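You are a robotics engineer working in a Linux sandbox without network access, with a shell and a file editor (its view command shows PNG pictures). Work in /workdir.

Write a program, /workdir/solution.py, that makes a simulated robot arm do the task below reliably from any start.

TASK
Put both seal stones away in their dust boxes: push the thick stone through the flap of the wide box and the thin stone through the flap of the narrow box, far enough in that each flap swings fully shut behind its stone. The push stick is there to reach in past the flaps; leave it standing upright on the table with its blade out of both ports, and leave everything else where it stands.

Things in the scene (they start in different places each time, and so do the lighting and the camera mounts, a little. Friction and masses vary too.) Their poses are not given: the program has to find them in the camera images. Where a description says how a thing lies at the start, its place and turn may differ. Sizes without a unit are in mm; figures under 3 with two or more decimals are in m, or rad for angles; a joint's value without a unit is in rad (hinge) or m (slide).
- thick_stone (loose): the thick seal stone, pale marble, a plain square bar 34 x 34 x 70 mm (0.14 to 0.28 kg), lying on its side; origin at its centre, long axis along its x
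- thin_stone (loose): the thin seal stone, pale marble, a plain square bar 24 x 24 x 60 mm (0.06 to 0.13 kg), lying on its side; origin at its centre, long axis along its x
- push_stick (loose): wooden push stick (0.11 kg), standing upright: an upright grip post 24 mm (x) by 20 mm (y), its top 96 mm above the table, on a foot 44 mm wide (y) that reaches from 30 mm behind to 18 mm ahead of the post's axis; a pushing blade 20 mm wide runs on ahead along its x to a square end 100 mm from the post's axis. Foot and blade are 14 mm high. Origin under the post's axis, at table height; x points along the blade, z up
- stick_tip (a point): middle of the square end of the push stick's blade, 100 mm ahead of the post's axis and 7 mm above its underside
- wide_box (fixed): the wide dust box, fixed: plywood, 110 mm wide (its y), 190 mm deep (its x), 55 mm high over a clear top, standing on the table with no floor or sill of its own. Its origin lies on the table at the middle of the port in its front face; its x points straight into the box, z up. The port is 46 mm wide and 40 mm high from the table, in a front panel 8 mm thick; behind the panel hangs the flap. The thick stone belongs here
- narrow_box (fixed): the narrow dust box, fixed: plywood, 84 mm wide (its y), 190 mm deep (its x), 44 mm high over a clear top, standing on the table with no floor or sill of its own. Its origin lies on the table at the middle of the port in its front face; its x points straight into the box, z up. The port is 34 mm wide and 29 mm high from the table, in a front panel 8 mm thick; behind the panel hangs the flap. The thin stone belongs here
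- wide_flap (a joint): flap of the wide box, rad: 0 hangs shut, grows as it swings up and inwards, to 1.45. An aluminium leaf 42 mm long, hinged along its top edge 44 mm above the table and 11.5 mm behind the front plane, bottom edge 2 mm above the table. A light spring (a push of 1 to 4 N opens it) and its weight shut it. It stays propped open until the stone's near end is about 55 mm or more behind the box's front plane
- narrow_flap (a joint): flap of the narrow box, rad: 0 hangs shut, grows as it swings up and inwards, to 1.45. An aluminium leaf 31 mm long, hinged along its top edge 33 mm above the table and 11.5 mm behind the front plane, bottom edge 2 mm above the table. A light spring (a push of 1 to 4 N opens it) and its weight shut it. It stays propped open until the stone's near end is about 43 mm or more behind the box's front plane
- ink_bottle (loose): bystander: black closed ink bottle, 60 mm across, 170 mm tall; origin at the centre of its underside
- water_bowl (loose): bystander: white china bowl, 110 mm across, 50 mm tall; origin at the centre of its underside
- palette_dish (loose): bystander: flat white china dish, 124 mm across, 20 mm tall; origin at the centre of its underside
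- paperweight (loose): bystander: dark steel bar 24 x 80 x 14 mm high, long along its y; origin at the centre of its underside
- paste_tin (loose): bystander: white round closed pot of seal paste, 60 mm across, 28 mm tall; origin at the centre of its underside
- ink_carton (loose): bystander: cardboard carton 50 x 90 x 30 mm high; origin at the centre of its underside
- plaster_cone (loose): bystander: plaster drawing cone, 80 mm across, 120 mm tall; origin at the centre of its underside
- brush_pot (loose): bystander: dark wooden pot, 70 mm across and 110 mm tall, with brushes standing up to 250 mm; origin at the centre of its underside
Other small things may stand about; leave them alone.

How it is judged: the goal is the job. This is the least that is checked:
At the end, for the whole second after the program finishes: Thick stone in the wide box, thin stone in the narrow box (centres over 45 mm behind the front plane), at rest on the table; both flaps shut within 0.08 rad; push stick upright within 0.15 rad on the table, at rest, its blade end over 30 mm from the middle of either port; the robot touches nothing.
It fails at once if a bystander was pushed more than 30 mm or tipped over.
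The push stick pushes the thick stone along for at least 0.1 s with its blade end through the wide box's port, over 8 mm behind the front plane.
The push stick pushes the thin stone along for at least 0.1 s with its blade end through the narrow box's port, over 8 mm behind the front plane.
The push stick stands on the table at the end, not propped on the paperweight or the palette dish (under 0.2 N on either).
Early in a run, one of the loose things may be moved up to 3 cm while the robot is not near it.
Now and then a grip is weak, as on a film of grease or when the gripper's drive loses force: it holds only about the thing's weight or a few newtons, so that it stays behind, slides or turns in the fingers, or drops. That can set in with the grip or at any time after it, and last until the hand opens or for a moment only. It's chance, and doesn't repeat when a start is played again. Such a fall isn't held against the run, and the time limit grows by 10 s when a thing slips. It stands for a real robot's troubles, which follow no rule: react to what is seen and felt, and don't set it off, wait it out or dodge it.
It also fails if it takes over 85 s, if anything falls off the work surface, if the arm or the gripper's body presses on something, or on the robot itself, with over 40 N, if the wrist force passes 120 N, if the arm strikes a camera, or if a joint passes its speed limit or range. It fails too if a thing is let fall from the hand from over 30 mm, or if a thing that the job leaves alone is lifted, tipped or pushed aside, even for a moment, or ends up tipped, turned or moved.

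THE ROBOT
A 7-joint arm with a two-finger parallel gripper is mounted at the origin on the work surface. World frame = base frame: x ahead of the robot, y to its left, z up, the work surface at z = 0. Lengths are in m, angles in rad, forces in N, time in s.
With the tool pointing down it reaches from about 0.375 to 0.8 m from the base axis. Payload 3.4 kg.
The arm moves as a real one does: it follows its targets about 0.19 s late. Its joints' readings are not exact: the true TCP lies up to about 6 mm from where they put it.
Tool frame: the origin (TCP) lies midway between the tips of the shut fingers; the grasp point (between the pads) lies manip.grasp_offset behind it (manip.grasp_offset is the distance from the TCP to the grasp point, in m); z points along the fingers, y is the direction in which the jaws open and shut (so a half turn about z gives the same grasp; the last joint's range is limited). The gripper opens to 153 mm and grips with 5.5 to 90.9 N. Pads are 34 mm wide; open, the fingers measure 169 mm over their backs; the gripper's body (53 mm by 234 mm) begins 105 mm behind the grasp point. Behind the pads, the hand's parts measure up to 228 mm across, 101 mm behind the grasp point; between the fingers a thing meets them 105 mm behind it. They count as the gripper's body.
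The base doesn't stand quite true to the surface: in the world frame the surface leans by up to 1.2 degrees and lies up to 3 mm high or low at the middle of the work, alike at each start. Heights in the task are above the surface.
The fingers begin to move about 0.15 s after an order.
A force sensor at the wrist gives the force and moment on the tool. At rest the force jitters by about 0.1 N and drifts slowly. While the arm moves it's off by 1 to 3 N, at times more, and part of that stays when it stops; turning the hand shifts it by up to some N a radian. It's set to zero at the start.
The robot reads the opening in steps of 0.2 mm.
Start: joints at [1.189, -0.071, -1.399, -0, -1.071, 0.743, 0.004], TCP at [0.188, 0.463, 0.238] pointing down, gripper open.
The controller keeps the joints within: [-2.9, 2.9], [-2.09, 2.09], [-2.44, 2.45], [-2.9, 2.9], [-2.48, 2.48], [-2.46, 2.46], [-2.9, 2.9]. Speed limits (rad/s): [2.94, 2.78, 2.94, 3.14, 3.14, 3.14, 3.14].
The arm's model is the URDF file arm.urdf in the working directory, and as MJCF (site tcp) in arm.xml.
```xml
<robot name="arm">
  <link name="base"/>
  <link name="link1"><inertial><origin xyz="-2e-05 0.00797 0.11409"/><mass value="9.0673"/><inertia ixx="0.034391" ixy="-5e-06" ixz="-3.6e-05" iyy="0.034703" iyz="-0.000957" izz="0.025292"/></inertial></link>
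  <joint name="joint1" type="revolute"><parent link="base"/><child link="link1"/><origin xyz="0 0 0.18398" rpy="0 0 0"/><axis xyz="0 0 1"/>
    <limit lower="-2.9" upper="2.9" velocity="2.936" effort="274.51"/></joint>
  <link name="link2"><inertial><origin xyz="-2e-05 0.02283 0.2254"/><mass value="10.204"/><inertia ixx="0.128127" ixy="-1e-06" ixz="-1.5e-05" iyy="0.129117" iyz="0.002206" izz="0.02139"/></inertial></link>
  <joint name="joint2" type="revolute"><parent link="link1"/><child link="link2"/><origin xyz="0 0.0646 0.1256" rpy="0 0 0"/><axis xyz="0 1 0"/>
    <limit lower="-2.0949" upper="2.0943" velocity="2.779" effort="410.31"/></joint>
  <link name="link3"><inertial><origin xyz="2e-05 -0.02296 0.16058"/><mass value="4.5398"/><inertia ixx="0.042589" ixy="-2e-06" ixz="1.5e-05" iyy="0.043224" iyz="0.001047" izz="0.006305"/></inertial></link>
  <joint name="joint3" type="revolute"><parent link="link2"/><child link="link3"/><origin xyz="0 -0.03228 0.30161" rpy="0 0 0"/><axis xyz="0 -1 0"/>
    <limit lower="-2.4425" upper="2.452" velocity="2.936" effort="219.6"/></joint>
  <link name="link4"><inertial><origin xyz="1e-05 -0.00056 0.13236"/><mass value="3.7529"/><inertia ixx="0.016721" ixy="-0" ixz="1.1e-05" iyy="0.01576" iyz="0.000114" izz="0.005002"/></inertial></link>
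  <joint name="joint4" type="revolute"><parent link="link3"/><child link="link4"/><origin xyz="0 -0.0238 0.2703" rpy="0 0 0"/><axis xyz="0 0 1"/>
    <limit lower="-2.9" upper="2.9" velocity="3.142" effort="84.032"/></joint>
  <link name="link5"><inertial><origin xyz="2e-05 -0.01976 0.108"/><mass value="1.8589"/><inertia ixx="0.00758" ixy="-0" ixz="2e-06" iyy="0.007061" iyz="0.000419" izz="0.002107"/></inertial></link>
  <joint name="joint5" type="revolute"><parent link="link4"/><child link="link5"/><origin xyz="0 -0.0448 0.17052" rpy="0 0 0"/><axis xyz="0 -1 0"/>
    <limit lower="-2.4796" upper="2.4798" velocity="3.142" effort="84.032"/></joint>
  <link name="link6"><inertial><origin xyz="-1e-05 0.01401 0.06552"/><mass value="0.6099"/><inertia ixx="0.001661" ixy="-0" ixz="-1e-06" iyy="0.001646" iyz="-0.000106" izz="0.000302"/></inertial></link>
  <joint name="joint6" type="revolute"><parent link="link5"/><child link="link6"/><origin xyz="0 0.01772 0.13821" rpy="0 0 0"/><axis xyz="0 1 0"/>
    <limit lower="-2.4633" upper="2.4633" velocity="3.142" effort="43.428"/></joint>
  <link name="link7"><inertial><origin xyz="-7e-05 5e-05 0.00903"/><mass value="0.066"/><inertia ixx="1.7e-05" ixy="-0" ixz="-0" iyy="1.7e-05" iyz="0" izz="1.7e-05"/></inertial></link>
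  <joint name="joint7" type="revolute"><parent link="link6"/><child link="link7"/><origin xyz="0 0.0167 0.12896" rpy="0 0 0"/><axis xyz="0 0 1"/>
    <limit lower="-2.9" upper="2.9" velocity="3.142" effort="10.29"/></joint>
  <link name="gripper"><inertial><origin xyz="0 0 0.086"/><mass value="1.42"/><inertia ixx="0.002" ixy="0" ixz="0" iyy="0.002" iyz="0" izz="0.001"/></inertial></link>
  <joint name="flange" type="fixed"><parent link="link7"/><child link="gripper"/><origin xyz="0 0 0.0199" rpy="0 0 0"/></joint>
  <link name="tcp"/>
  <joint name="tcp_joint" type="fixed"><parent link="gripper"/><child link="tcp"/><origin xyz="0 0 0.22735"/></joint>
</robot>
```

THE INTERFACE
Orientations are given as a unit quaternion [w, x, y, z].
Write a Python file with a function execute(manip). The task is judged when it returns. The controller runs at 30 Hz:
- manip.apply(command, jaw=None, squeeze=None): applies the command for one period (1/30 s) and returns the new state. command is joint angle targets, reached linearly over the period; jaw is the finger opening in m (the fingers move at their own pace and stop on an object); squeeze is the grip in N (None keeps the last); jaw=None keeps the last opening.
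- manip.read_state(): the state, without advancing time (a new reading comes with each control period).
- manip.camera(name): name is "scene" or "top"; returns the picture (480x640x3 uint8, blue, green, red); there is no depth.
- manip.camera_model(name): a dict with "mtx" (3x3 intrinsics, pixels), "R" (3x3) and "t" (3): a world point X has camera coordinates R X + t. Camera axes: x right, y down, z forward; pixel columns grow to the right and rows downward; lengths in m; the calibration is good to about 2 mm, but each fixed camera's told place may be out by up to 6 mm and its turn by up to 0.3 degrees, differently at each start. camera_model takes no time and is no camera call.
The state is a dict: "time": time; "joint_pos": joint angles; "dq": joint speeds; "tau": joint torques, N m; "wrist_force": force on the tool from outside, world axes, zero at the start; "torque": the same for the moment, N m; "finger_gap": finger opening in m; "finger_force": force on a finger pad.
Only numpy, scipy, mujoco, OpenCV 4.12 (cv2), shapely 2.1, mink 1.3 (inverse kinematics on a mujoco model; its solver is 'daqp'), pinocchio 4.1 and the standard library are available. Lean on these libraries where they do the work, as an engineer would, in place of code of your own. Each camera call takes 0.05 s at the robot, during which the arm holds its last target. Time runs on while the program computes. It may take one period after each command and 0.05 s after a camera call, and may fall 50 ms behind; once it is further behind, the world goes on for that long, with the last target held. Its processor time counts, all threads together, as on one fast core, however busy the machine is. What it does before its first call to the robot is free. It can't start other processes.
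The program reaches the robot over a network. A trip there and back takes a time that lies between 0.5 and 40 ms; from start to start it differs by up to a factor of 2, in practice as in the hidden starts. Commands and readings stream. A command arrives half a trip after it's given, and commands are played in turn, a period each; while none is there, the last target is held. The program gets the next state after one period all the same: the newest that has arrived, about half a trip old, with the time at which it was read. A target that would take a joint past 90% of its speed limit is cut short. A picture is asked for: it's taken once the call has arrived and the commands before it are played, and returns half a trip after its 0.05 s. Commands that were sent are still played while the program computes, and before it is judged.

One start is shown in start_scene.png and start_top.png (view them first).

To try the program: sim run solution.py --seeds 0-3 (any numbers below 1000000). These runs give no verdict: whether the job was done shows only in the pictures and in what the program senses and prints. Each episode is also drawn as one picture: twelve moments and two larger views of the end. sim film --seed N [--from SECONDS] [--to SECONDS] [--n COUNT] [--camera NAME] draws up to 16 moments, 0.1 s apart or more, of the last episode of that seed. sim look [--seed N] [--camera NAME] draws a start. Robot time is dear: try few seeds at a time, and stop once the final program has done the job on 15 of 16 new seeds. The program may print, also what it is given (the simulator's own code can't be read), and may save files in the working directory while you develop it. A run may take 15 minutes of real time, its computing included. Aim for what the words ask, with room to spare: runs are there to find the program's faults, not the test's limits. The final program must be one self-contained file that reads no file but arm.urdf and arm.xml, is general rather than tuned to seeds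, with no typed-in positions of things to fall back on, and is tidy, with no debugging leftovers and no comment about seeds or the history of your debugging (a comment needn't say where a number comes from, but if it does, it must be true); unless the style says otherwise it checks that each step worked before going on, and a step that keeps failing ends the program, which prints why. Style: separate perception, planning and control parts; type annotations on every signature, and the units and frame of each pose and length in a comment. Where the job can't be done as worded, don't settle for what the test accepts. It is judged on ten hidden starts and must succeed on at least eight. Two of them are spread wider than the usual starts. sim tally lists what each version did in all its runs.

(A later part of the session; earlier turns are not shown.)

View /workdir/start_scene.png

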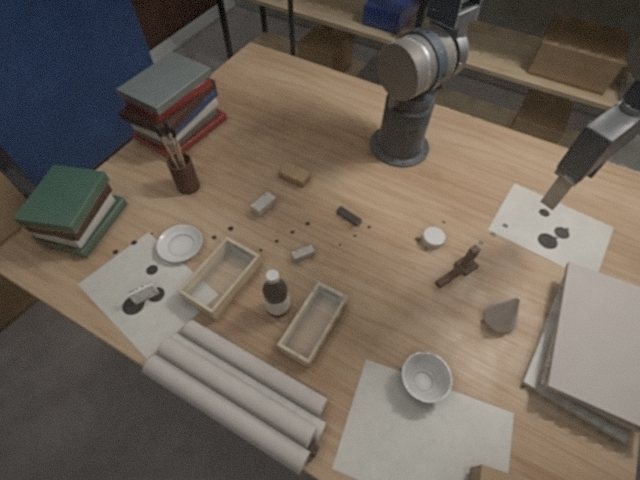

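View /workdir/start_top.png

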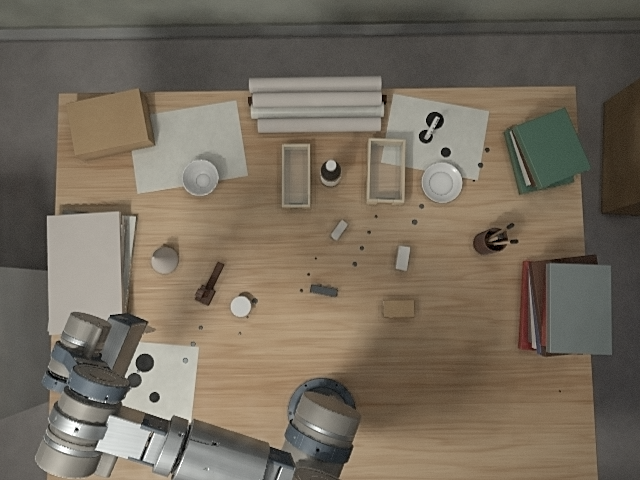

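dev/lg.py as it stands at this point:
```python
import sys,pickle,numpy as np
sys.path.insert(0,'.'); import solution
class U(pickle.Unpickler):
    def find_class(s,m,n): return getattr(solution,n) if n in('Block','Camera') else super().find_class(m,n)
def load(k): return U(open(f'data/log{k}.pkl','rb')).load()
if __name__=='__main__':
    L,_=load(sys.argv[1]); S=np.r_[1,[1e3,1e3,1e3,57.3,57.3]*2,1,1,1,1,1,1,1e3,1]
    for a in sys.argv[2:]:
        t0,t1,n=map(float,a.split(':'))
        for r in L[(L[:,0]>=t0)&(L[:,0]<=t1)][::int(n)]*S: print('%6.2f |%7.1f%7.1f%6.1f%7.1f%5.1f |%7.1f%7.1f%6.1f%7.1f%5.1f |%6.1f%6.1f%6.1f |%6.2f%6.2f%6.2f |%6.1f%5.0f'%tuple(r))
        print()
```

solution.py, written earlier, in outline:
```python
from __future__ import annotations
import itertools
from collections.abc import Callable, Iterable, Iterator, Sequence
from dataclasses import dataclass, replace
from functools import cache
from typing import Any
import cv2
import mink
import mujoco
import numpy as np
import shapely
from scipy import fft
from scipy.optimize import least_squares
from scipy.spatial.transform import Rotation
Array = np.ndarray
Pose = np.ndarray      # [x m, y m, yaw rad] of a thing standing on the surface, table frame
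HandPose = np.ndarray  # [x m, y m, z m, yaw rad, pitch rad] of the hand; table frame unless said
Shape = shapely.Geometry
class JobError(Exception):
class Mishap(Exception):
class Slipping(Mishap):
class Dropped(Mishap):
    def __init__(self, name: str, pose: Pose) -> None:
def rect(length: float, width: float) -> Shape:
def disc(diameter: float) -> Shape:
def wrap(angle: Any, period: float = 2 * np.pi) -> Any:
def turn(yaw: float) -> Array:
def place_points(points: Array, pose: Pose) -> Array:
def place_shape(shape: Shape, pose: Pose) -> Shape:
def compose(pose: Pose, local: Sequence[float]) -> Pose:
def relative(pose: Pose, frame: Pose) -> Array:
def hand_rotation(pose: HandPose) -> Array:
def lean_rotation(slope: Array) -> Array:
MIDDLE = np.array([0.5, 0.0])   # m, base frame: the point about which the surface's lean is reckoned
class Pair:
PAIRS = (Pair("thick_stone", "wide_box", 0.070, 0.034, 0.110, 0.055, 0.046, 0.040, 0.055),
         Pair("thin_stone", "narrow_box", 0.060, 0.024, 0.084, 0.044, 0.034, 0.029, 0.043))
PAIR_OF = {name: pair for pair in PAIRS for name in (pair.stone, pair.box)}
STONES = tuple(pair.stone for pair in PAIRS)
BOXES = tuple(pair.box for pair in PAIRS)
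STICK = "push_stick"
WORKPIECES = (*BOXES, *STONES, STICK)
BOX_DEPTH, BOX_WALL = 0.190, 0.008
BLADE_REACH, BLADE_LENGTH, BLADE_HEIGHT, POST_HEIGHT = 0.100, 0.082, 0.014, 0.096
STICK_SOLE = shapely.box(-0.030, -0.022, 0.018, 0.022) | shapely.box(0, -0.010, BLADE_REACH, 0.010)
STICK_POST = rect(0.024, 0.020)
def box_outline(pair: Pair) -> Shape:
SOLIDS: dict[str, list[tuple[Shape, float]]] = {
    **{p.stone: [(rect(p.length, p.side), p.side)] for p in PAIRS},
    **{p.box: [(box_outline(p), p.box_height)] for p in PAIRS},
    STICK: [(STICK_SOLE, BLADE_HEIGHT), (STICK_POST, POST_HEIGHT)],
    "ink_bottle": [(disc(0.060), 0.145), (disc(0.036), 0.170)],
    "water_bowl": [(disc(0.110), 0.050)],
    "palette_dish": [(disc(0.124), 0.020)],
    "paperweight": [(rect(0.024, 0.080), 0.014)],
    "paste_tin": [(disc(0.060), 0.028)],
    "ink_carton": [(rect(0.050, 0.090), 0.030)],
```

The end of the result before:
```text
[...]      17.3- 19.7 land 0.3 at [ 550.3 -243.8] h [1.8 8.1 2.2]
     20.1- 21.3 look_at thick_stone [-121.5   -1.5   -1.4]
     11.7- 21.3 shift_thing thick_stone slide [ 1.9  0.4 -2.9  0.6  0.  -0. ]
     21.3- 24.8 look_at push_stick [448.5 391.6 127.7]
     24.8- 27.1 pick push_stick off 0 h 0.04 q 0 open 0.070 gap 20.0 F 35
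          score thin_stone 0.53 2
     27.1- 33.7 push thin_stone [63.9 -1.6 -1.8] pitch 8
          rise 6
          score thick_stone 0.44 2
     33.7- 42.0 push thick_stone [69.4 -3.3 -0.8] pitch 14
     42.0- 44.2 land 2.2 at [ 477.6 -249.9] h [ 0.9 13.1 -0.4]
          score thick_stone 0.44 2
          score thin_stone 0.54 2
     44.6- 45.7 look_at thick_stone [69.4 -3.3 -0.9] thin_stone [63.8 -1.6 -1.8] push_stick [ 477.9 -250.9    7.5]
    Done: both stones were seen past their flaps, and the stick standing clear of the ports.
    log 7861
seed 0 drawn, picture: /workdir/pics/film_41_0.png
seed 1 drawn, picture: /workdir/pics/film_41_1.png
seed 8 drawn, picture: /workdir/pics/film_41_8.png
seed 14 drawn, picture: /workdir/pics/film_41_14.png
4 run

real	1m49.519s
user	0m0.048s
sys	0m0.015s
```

View /workdir/pics/film_41_1.png

```bash
cd /workdir; python dev/lg.py 3819 40.8:46.2:4 49.4:53:4 | cut -c1-42,77-; python dev/lg.py 3691 42:46:4| cut -c1-42,77-; python dev/lg.py 9387 49.6:54:4| cut -c1-42,77-
cat > dev/endv.py <<'E'
import sys; sys.path.insert(0,'dev')
from lg import *; from solution import *
rows=[]
for k in sys.argv[1:]:
    L,IM=load(k); poses=IM[-1][5]; out=[]
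    for n,p in poses.items():
        if n in WORKPIECES: continue
        d=[]
        for a,b in zip(IM[:2],IM[-2:]):
            lm=landmarks(n,p); big=at_height(sample_points(footprint(n,p).buffer(.015),.02),0.)
            if hidden(b[3],np.vstack([lm,big]),b[4].eye).any(): continue
            uv=b[4].project(lm); x0,y0=uv.min(0).astype(int)-3; x1,y1=uv.max(0).astype(int)+4
            g=lambda im:(lambda l:cv2.GaussianBlur(l,(0,0),.8)-cv2.GaussianBlur(l,(0,0),2))(np.log(im.astype('f4').mean(2)+8))
            up=lambda z:cv2.resize(z,None,fx=4,fy=4,interpolation=2)
            r=cv2.matchTemplate(up(g(b[2])[y0:y1,x0:x1]),up(g(a[2])[y0-13:y1+13,x0-13:x1+13]),cv2.TM_CCOEFF_NORMED); d.append(np.hypot(*(np.array(cv2.minMaxLoc(r)[3])-52))*.75)
        out.append('%s %s'%(n[-6:],'%.0f'%min(d) if d else '?'))
    print(k,'moved mm:',', '.join(out)); r=[]
    for n in BOXES:
        for x in IM[-2:]:
            G=np.dstack(np.mgrid[.2:-.06:-.001,.07:-.07:-.001]); uv=x[4].project(at_height(place_points(G,poses[n]),.03)).astype('f4')
            r.append(np.clip(cv2.remap(x[2],uv,None,2)*1.6-30,0,255).astype('u1'))
    rows.append(np.hstack(r))
while len(rows)%2: rows.append(0*rows[0])
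cv2.imwrite('pics/m.png',np.vstack([np.hstack(rows[i:i+2]) for i in range(0,len(rows),2)]))
E
python dev/endv.py 3691 3819 9387 7861 2002 9119
```

View /workdir/pics/m.png

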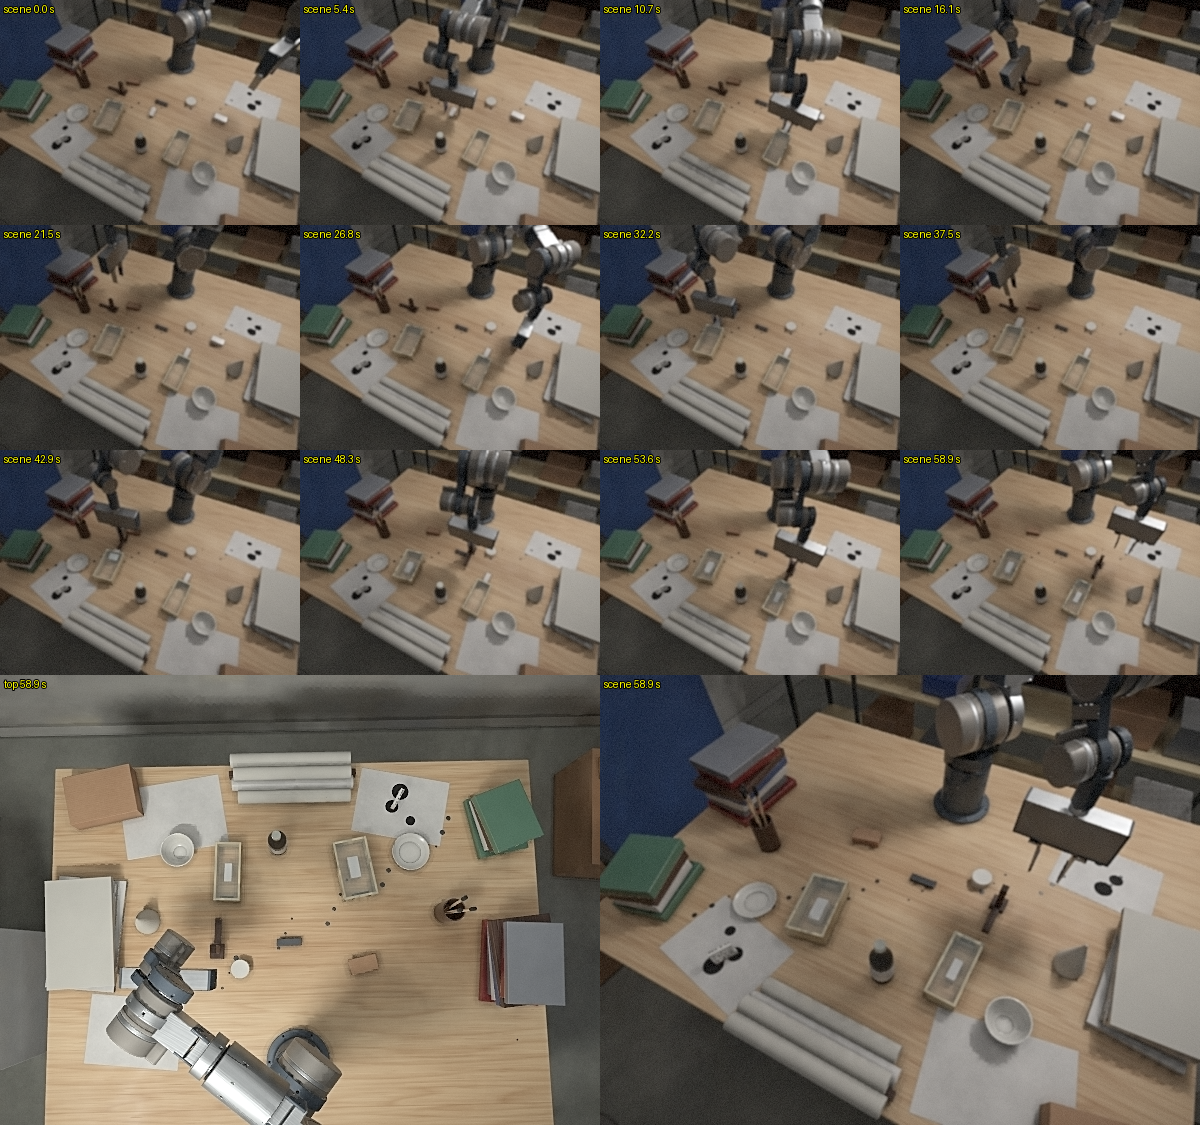

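```text
 40.83 |  339.2 -238.1  83.8   10.1 26.0 |  -2.2   0.1   0.1 |  0.13 -0.68 -0.00 |  20.0   35
 40.96 |  339.2 -238.1  83.8   10.1 26.0 |  -2.3  -0.2  -0.1 |  0.13 -0.69  0.02 |  20.0   35
 41.09 |  342.8 -237.4  81.2   10.1 24.0 |  -2.2  -0.1  -0.3 |  0.12 -0.66  0.01 |  20.0   35
 41.23 |  348.5 -236.4  78.6   10.1 22.1 |  -2.3  -0.7  -0.2 |  0.12 -0.69  0.02 |  20.0   35
 41.36 |  353.1 -235.6  77.6   10.1 21.3 |  -2.2  -0.3   0.1 |  0.12 -0.67  0.02 |  20.0   35
 41.49 |  355.2 -235.2  75.8   10.1 20.0 |  -2.7  -0.2   0.1 |  0.12 -0.60  0.01 |  20.0   35
 41.62 |  358.1 -234.7  75.8   10.1 20.0 |  -3.3  -0.7  -0.5 |  0.07 -0.44  0.01 |  20.0   35
 41.76 |  359.6 -234.5  73.8   10.1 18.6 |  -3.5  -0.5  -0.0 |  0.08 -0.40  0.01 |  20.0   35
 41.89 |  361.9 -234.1  72.9   10.1 18.0 |  -2.9  -0.6  -0.2 |  0.08 -0.48  0.02 |  20.0   35
 42.02 |  364.9 -233.5  72.0   10.1 17.3 |  -3.8  -0.2  -0.4 |  0.06 -0.32  0.00 |  20.0   35
 42.16 |  369.4 -232.7  70.0   10.1 16.0 |  -3.1  -0.8  -0.1 |  0.07 -0.41  0.02 |  20.0   35
 42.29 |  377.3 -231.3  70.0   10.1 16.0 |  -4.2  -0.8  -0.0 |  0.05 -0.27  0.01 |  20.0   35
 42.42 |  383.4 -230.2  67.0   10.1 14.0 |  -7.1  -0.8   0.3 | -0.10  0.65  0.02 |  20.0   35
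 42.56 |  388.4 -229.3  61.4   10.1 10.4 |  -5.5  -0.2  -0.1 | -0.03  0.26  0.02 |  20.0   35
 42.69 |  393.5 -228.4  54.9   10.1  6.4 |  -4.2  -0.9   0.1 | -0.02  0.05  0.01 |  20.0   35
 42.83 |  399.1 -227.4  48.2   10.1  2.4 |  -4.9  -0.9  -0.4 | -0.03  0.16  0.01 |  20.0   35
 42.96 |  405.8 -226.2  44.0   10.1  0.0 |  -4.7  -1.0  -0.6 | -0.03  0.19  0.02 |  20.0   35
 43.09 |  413.6 -224.8  44.0   10.1  0.0 |  -5.9  -0.6  -1.0 | -0.03  0.31  0.02 |  20.0   35
 43.23 |  421.5 -223.4  44.0   10.1  0.0 |  -6.1  -0.4  -1.4 | -0.04  0.29  0.02 |  20.0   35
 43.36 |  429.4 -222.0  44.0   10.1  0.0 |  -4.5  -0.8  -0.6 | -0.06  0.20  0.01 |  20.0   35
 43.49 |  437.3 -220.6  44.0   10.1  0.0 |  -4.7  -0.7  -0.4 | -0.05  0.23  0.02 |  20.0   35
 43.62 |  445.1 -219.2  44.0   10.1  0.0 |  -4.8  -0.7  -0.6 | -0.04  0.25  0.02 |  20.0   35
 43.76 |  453.0 -217.8  44.0   10.1  0.0 |  -5.1  -0.8  -0.6 | -0.04  0.26  0.03 |  20.0   35
 43.89 |  460.9 -216.4  44.0   10.1  0.0 |  -4.6  -1.3  -0.7 | -0.03  0.26  0.02 |  20.0   35
 44.02 |  468.0 -215.2  44.0   10.1  0.0 |  -4.7  -0.5  -0.4 | -0.04  0.25  0.02 |  20.0   35
 44.16 |  472.4 -214.4  44.0   10.1  0.0 |  -4.5  -0.9  -0.5 | -0.03  0.22  0.01 |  20.0   35
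 44.29 |  475.5 -213.8  44.0   10.1  0.0 |  -4.8  -0.4  -2.2 | -0.03  0.24  0.01 |  20.0   35
 44.42 |  478.4 -213.3  44.0   10.1  0.0 |  -4.9  -0.6  -1.5 | -0.03  0.26  0.01 |  20.0   35
 44.56 |  479.4 -213.1  44.0   10.1  0.0 |  -4.3  -0.9  -1.7 | -0.03  0.26  0.02 |  20.0   35
 44.69 |  479.4 -213.1  44.0   10.1  0.0 |  -4.4  -0.6  -2.3 | -0.03  0.23  0.02 |  20.0   35
 44.83 |  478.5 -213.3  44.0   10.1  0.0 |  -4.6  -0.8  -1.9 | -0.03  0.23  0.01 |  20.0   35
 44.96 |  472.8 -214.3  44.0   10.1  0.0 |  -3.3  -0.6  -2.7 | -0.03  0.01  0.02 |  20.0   35
 45.09 |  460.4 -216.5  44.0   10.1  0.0 |  -3.3  -0.5  -2.4 |  0.01 -0.01  0.02 |  20.0   35
 45.23 |  441.7 -219.8  44.0   10.1  0.0 |  -3.0  -0.9  -2.4 |  0.01  0.02  0.01 |  20.0   35
 45.36 |  418.6 -224.0  44.0   10.1  0.0 |  -3.7  -0.2  -1.1 | -0.02  0.14  0.01 |  20.0   35
 45.49 |  401.2 -227.1  45.7   10.1  1.0 |  -4.2  -0.9  -0.6 | -0.01  0.07  0.02 |  20.0   35
 45.62 |  397.3 -227.7  50.3   10.1  3.6 |  -5.8  -1.5  -1.0 | -0.02  0.20  0.02 |  20.0   35
 45.76 |  394.3 -228.3  53.9   10.1  5.8 |  -4.7  -1.1  -1.0 |  0.00  0.05  0.02 |  20.0   35
 45.89 |  392.4 -228.6  56.3   10.1  7.2 |  -3.8  -0.8  -0.6 |  0.02 -0.12  0.02 |  20.0   35
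 46.02 |  391.6 -228.8  57.3   10.1  7.9 |  -3.6  -0.4  -1.0 |  0.04 -0.16  0.02 |  20.0   35
 46.16 |  391.4 -228.8  57.5   10.1  8.0 |  -3.6  -0.5  -0.4 |  0.05 -0.17  0.02 |  20.0   35

 49.41 |  337.8  228.9  70.0   -2.1 16.0 |  -4.0  -0.3  -1.3 | -0.02 -0.42  0.03 |  20.0   35
 49.54 |  341.8  228.8  70.0   -2.1 16.0 |  -3.8  -0.5  -0.5 | -0.00 -0.43  0.03 |  20.0   35
 49.67 |  349.6  228.5  70.0   -2.1 16.0 |  -4.5  -0.5  -0.6 | -0.00 -0.40  0.02 |  20.0   35
 49.81 |  353.5  228.4  67.7   -2.1 14.5 |  -3.9  -0.5   0.0 | -0.01 -0.40  0.03 |  20.0   35
 49.94 |  356.5  228.3  67.0   -2.1 14.0 |  -3.3  -0.0  -0.1 |  0.02 -0.39  0.03 |  20.0   35
 50.08 |  359.4  228.1  67.0   -2.1 14.0 |  -4.7  -0.2  -0.5 | -0.02 -0.28  0.03 |  20.0   35
 50.21 |  362.3  228.0  67.0   -2.1 14.0 |  -4.4  -0.4  -0.4 | -0.02 -0.31  0.02 |  20.0   35
 50.34 |  365.3  227.9  67.0   -2.1 14.0 |  -4.1   0.1  -0.6 |  0.00 -0.35  0.02 |  20.0   35
 50.48 |  367.7  227.8  64.7   -2.1 12.5 |  -4.1  -0.3  -0.0 | -0.00 -0.32  0.03 |  20.0   35
 50.61 |  371.5  227.7  59.9   -2.1  9.5 |  -2.8  -0.5   0.4 | -0.01 -0.25  0.02 |  20.0   35
 50.74 |  376.7  227.5  53.4   -2.1  5.5 |  -6.8  -0.5   0.2 |  0.07  0.53  0.04 |  20.0   35
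 50.88 |  382.5  227.3  46.6   -2.1  1.5 |  -7.4   0.2   0.5 |  0.05  0.70  0.04 |  20.0   35
 51.01 |  389.8  227.0  44.0   -2.1  0.0 |  -6.5   0.1  -0.7 |  0.04  0.45  0.03 |  20.0   35
 51.14 |  397.8  226.7  44.0   -2.1  0.0 |  -8.3  -0.4  -0.3 | -0.02  0.53  0.02 |  20.0   35
 51.27 |  405.8  226.5  44.0   -2.1  0.0 |  -5.9   0.7  -1.6 |  0.02  0.25  0.02 |  20.0   35
 51.41 |  413.8  226.2  44.0   -2.1  0.0 |  -4.6   0.3  -0.7 |  0.04  0.19  0.04 |  20.0   35
 51.54 |  421.8  225.9  44.0   -2.1  0.0 |  -5.3  -0.5  -0.6 |  0.01  0.24  0.04 |  20.0   35
 51.67 |  429.8  225.6  44.0   -2.1  0.0 |  -5.6  -0.4  -0.6 | -0.00  0.24  0.03 |  20.0   35
 51.81 |  437.8  225.3  44.0   -2.1  0.0 |  -5.4   0.2  -1.1 |  0.01  0.24  0.03 |  20.0   35
 51.94 |  445.8  225.0  44.0   -2.1  0.0 |  -5.8  -0.2  -1.3 |  0.01  0.24  0.03 |  20.0   35
 52.08 |  453.8  224.7  44.0   -2.1  0.0 |  -5.8  -0.5  -1.2 |  0.01  0.24  0.04 |  20.0   35
 52.21 |  461.0  224.4  44.0   -2.1  0.0 |  -5.6  -0.4  -0.9 |  0.01  0.23  0.04 |  20.0   35
 52.34 |  465.5  224.3  44.0   -2.1  0.0 |  -4.6  -0.0  -2.1 |  0.02  0.25  0.03 |  20.0   35
 52.48 |  468.6  224.2  44.0   -2.1  0.0 |  -5.3  -0.1  -2.0 |  0.03  0.24  0.03 |  20.0   35
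 52.61 |  471.6  224.1  44.0   -2.1  0.0 |  -5.3  -0.6  -1.8 |  0.02  0.26  0.03 |  20.0   35
 52.74 |  472.7  224.0  44.0   -2.1  0.0 |  -5.5   0.0  -2.0 |  0.02  0.25  0.03 |  20.0   35
 52.88 |  472.7  224.0  44.0   -2.1  0.0 |  -5.2   0.2  -2.0 |  0.02  0.24  0.03 |  20.0   35

 42.02 |  349.0  290.1  40.5  -11.3  0.0 |   1.7  -8.9  19.4 | -0.91  0.80  0.05 |  20.0   35
 42.16 |  349.0  290.1  41.7  -11.3  0.0 |   3.9  -6.9   7.6 | -0.45  0.37  0.06 |  20.0   35
 42.29 |  349.0  290.1  43.9  -11.3  0.0 |   5.5  -6.0  -1.0 | -0.19 -0.15  0.06 |  20.0   35
 42.42 |  356.8  288.6  43.9  -11.3  0.0 |   4.6  -6.1  -0.8 | -0.20 -0.08  0.07 |  20.0   35
 42.56 |  364.7  287.0  43.9  -11.3  0.0 |   4.4  -5.9  -0.7 | -0.20 -0.09  0.07 |  20.0   35
 42.69 |  371.4  285.7  43.9  -11.3  0.0 |   5.3  -5.6  -0.5 | -0.17 -0.05  0.08 |  20.0   35
 42.83 |  375.4  284.9  43.9  -11.3  0.0 |   5.7  -5.7  -1.0 | -0.19 -0.08  0.07 |  20.0   35
 42.96 |  378.4  284.3  43.9  -11.3  0.0 |   5.1  -6.0  -1.2 | -0.19 -0.07  0.07 |  20.0   35
 43.09 |  381.3  283.7  43.9  -11.3  0.0 |   4.8  -6.2  -0.8 | -0.19 -0.04  0.06 |  20.0   35
 43.23 |  384.2  283.1  43.9  -11.3  0.0 |   4.7  -5.9  -0.6 | -0.19 -0.04  0.06 |  20.0   35
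 43.36 |  387.2  282.5  43.9  -11.3  0.0 |   4.8  -5.5  -1.0 | -0.18 -0.03  0.07 |  20.0   35
 43.49 |  391.8  281.6  43.9  -11.3  0.0 |   4.8  -5.8  -0.9 | -0.18 -0.03  0.07 |  20.0   35
 43.62 |  399.1  280.2  43.9  -11.3  0.0 |   2.2  -5.2  -0.4 | -0.03  0.56  0.09 |  20.0   35
 43.76 |  406.9  278.6  43.9  -11.3  0.0 |   1.7  -5.2  -0.3 | -0.05  0.69  0.06 |  20.0   35
 43.89 |  414.8  277.0  43.9  -11.3  0.0 |   3.0  -5.6  -1.2 | -0.09  0.44  0.07 |  20.0   35
 44.02 |  422.6  275.5  43.9  -11.3  0.0 |   4.1  -5.9  -0.9 | -0.13  0.27  0.06 |  20.0   35
 44.16 |  430.5  273.9  43.9  -11.3  0.0 |   4.0  -5.5  -1.0 | -0.14  0.18  0.07 |  20.0   35
 44.29 |  438.3  272.4  43.9  -11.3  0.0 |   4.3  -5.6  -1.1 | -0.15  0.14  0.07 |  20.0   35
 44.42 |  446.2  270.8  43.9  -11.3  0.0 |   4.1  -5.3  -1.0 | -0.16  0.06  0.07 |  20.0   35
 44.56 |  454.0  269.2  43.9  -11.3  0.0 |   4.3  -5.9  -0.7 | -0.17  0.06  0.07 |  20.0   35
 44.69 |  461.9  267.7  43.9  -11.3  0.0 |   4.4  -5.8  -1.0 | -0.16  0.05  0.07 |  20.0   35
 44.83 |  469.7  266.1  43.9  -11.3  0.0 |   4.1  -5.5  -1.1 | -0.16  0.05  0.06 |  20.0   35
 44.96 |  477.6  264.6  43.9  -11.3  0.0 |   4.7  -5.9  -1.1 | -0.17  0.04  0.06 |  20.0   35
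 45.09 |  485.4  263.0  43.9  -11.3  0.0 |   4.1  -6.3  -0.9 | -0.17  0.05  0.06 |  20.0   35
 45.23 |  493.3  261.4  43.9  -11.3  0.0 |   4.5  -6.4  -0.5 | -0.18  0.05  0.06 |  20.0   35
 45.36 |  501.0  259.9  43.9  -11.3  0.0 |   4.3  -6.0  -0.6 | -0.17  0.06  0.07 |  20.0   35
 45.49 |  506.8  258.8  43.9  -11.3  0.0 |   4.4  -6.5  -0.8 | -0.17  0.05  0.06 |  20.0   35
 45.62 |  510.3  258.0  43.9  -11.3  0.0 |   4.9  -6.2  -1.7 | -0.17  0.05  0.07 |  20.0   35
 45.76 |  513.2  257.5  43.9  -11.3  0.0 |   4.5  -5.7  -1.6 | -0.17  0.06  0.07 |  20.0   35
 45.89 |  515.7  257.0  43.9  -11.3  0.0 |   4.5  -6.1  -2.0 | -0.16  0.08  0.06 |  20.0   35

 49.62 |  405.3 -232.1  83.8   -3.3 26.0 |  -0.3   5.3   0.6 | -0.04 -0.73  0.06 |  20.0   35
 49.75 |  409.0 -232.3  81.2   -3.3 24.0 |  -0.3   5.5   0.9 | -0.03 -0.70  0.06 |  20.0   35
 49.88 |  414.8 -232.6  78.5   -3.3 22.0 |  -0.2   5.2   0.6 | -0.05 -0.72  0.07 |  20.0   35
 50.02 |  420.5 -233.0  75.8   -3.3 20.0 |  -0.2   5.5   0.5 | -0.01 -0.66  0.05 |  20.0   35
 50.15 |  425.2 -233.2  75.1   -3.3 19.5 |  -1.4   5.3   0.5 | -0.02 -0.51  0.05 |  20.0   35
 50.28 |  427.0 -233.4  72.9   -3.3 18.0 |  -0.7   5.8   0.6 | -0.02 -0.55  0.06 |  20.0   35
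 50.42 |  429.9 -233.5  72.9   -3.3 18.0 |  -0.9   5.2   0.6 | -0.03 -0.51  0.05 |  20.0   35
 50.55 |  431.8 -233.6  71.3   -3.3 16.9 |  -1.6   5.7   0.3 | -0.01 -0.42  0.06 |  20.0   35
 50.68 |  433.9 -233.8  70.0   -3.3 16.0 |  -0.7   5.2   0.0 | -0.02 -0.51  0.06 |  20.0   35
 50.82 |  437.6 -234.0  70.0   -3.3 16.0 |  -1.4   5.5   0.2 | -0.01 -0.42  0.05 |  20.0   35
 50.95 |  443.8 -234.3  70.0   -3.3 16.0 |  -2.0   5.4  -0.3 |  0.01 -0.34  0.05 |  20.0   35
 51.08 |  449.9 -234.7  67.0   -3.3 14.0 |  -3.7   5.1   0.0 |  0.02  0.35  0.05 |  20.0   35
 51.22 |  455.9 -235.0  63.1   -3.3 11.5 |  -3.9   5.4   0.0 |  0.00  0.37  0.04 |  20.0   35
 51.35 |  460.9 -235.3  56.7   -3.3  7.5 |  -1.8   4.9  -0.1 |  0.00 -0.02  0.05 |  20.0   35
 51.48 |  466.4 -235.6  50.0   -3.3  3.5 |  -2.1   5.1  -0.1 |  0.00  0.03  0.05 |  20.0   35
 51.62 |  472.6 -236.0  44.0   -3.3  0.0 |  -2.3   5.5  -1.4 |  0.01  0.03  0.05 |  20.0   35
 51.75 |  480.6 -236.5  44.0   -3.3  0.0 |  -2.5   5.5  -1.3 |  0.01  0.16  0.04 |  20.0   35
 51.88 |  488.6 -236.9  44.0   -3.3  0.0 |  -2.8   6.0  -0.9 |  0.05  0.23  0.05 |  20.0   35
 52.02 |  496.6 -237.4  44.0   -3.3  0.0 |  -1.9   5.3  -1.2 | -0.01  0.12  0.06 |  20.0   35
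 52.15 |  504.6 -237.9  44.0   -3.3  0.0 |  -2.2   5.3  -0.8 | -0.00  0.17  0.04 |  20.0   35
 52.28 |  512.6 -238.3  44.0   -3.3  0.0 |  -2.6   5.3  -1.1 |  0.02  0.19  0.05 |  20.0   35
 52.42 |  520.6 -238.8  44.0   -3.3  0.0 |  -2.3   6.0  -1.7 |  0.02  0.19  0.05 |  20.0   35
 52.55 |  527.8 -239.2  44.0   -3.3  0.0 |  -2.0   5.6  -0.9 |  0.01  0.18  0.05 |  20.0   35
 52.68 |  532.4 -239.5  44.0   -3.3  0.0 |  -1.6   5.5  -2.4 |  0.02  0.21  0.05 |  20.0   35
 52.82 |  535.5 -239.6  44.0   -3.3  0.0 |  -1.9   5.7  -2.0 |  0.03  0.21  0.05 |  20.0   35
 52.95 |  538.4 -239.8  44.0   -3.3  0.0 |  -1.7   5.4  -2.6 |  0.03  0.23  0.05 |  20.0   35
 53.08 |  539.5 -239.9  44.0   -3.3  0.0 |  -1.9   5.3  -2.4 |  0.03  0.23  0.05 |  20.0   35
 53.22 |  539.5 -239.9  44.0   -3.3  0.0 |  -1.6   5.2  -2.6 |  0.02  0.21  0.05 |  20.0   35
 53.35 |  538.7 -239.8  44.0   -3.3  0.0 |  -1.7   5.5  -2.6 | -0.00  0.21  0.05 |  20.0   35
 53.48 |  533.6 -239.5  44.0   -3.3  0.0 |  -1.1   5.2  -2.9 | -0.01  0.06  0.05 |  20.0   35
 53.62 |  522.2 -238.9  44.0   -3.3  0.0 |  -1.1   5.8  -2.7 |  0.01  0.02  0.05 |  20.0   35
 53.75 |  504.4 -237.8  44.0   -3.3  0.0 |  -0.4   4.6  -3.0 |  0.02  0.03  0.05 |  20.0   35
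 53.88 |  481.6 -236.5  44.0   -3.3  0.0 |  -1.2   4.1  -2.2 |  0.00  0.17  0.05 |  20.0   35

3691 moved mm: te_tin 0, bottle 0, weight 1, e_dish 0, carton ?, r_bowl 0, r_cone 0, sh_pot 0
3819 moved mm: te_tin 0, weight 0, e_dish 0, bottle 0, r_bowl 0, carton 0, r_cone 0, sh_pot 0
9387 moved mm: te_tin ?, weight 0, e_dish 0, r_cone 1, bottle 0, carton 0, r_bowl 0, sh_pot 0
7861 moved mm: te_tin 0, r_bowl 0, weight 0, r_cone 0, bottle 0, carton 0, e_dish 0, sh_pot 0
2002 moved mm: te_tin 0, weight 0, e_dish 0, r_cone 0, bottle 0, r_bowl 0, carton 1, sh_pot 0
9119 moved mm: e_dish 0, weight 0, bottle 0, r_cone 0, te_tin 0, carton 0, r_bowl 0, sh_pot 0
```

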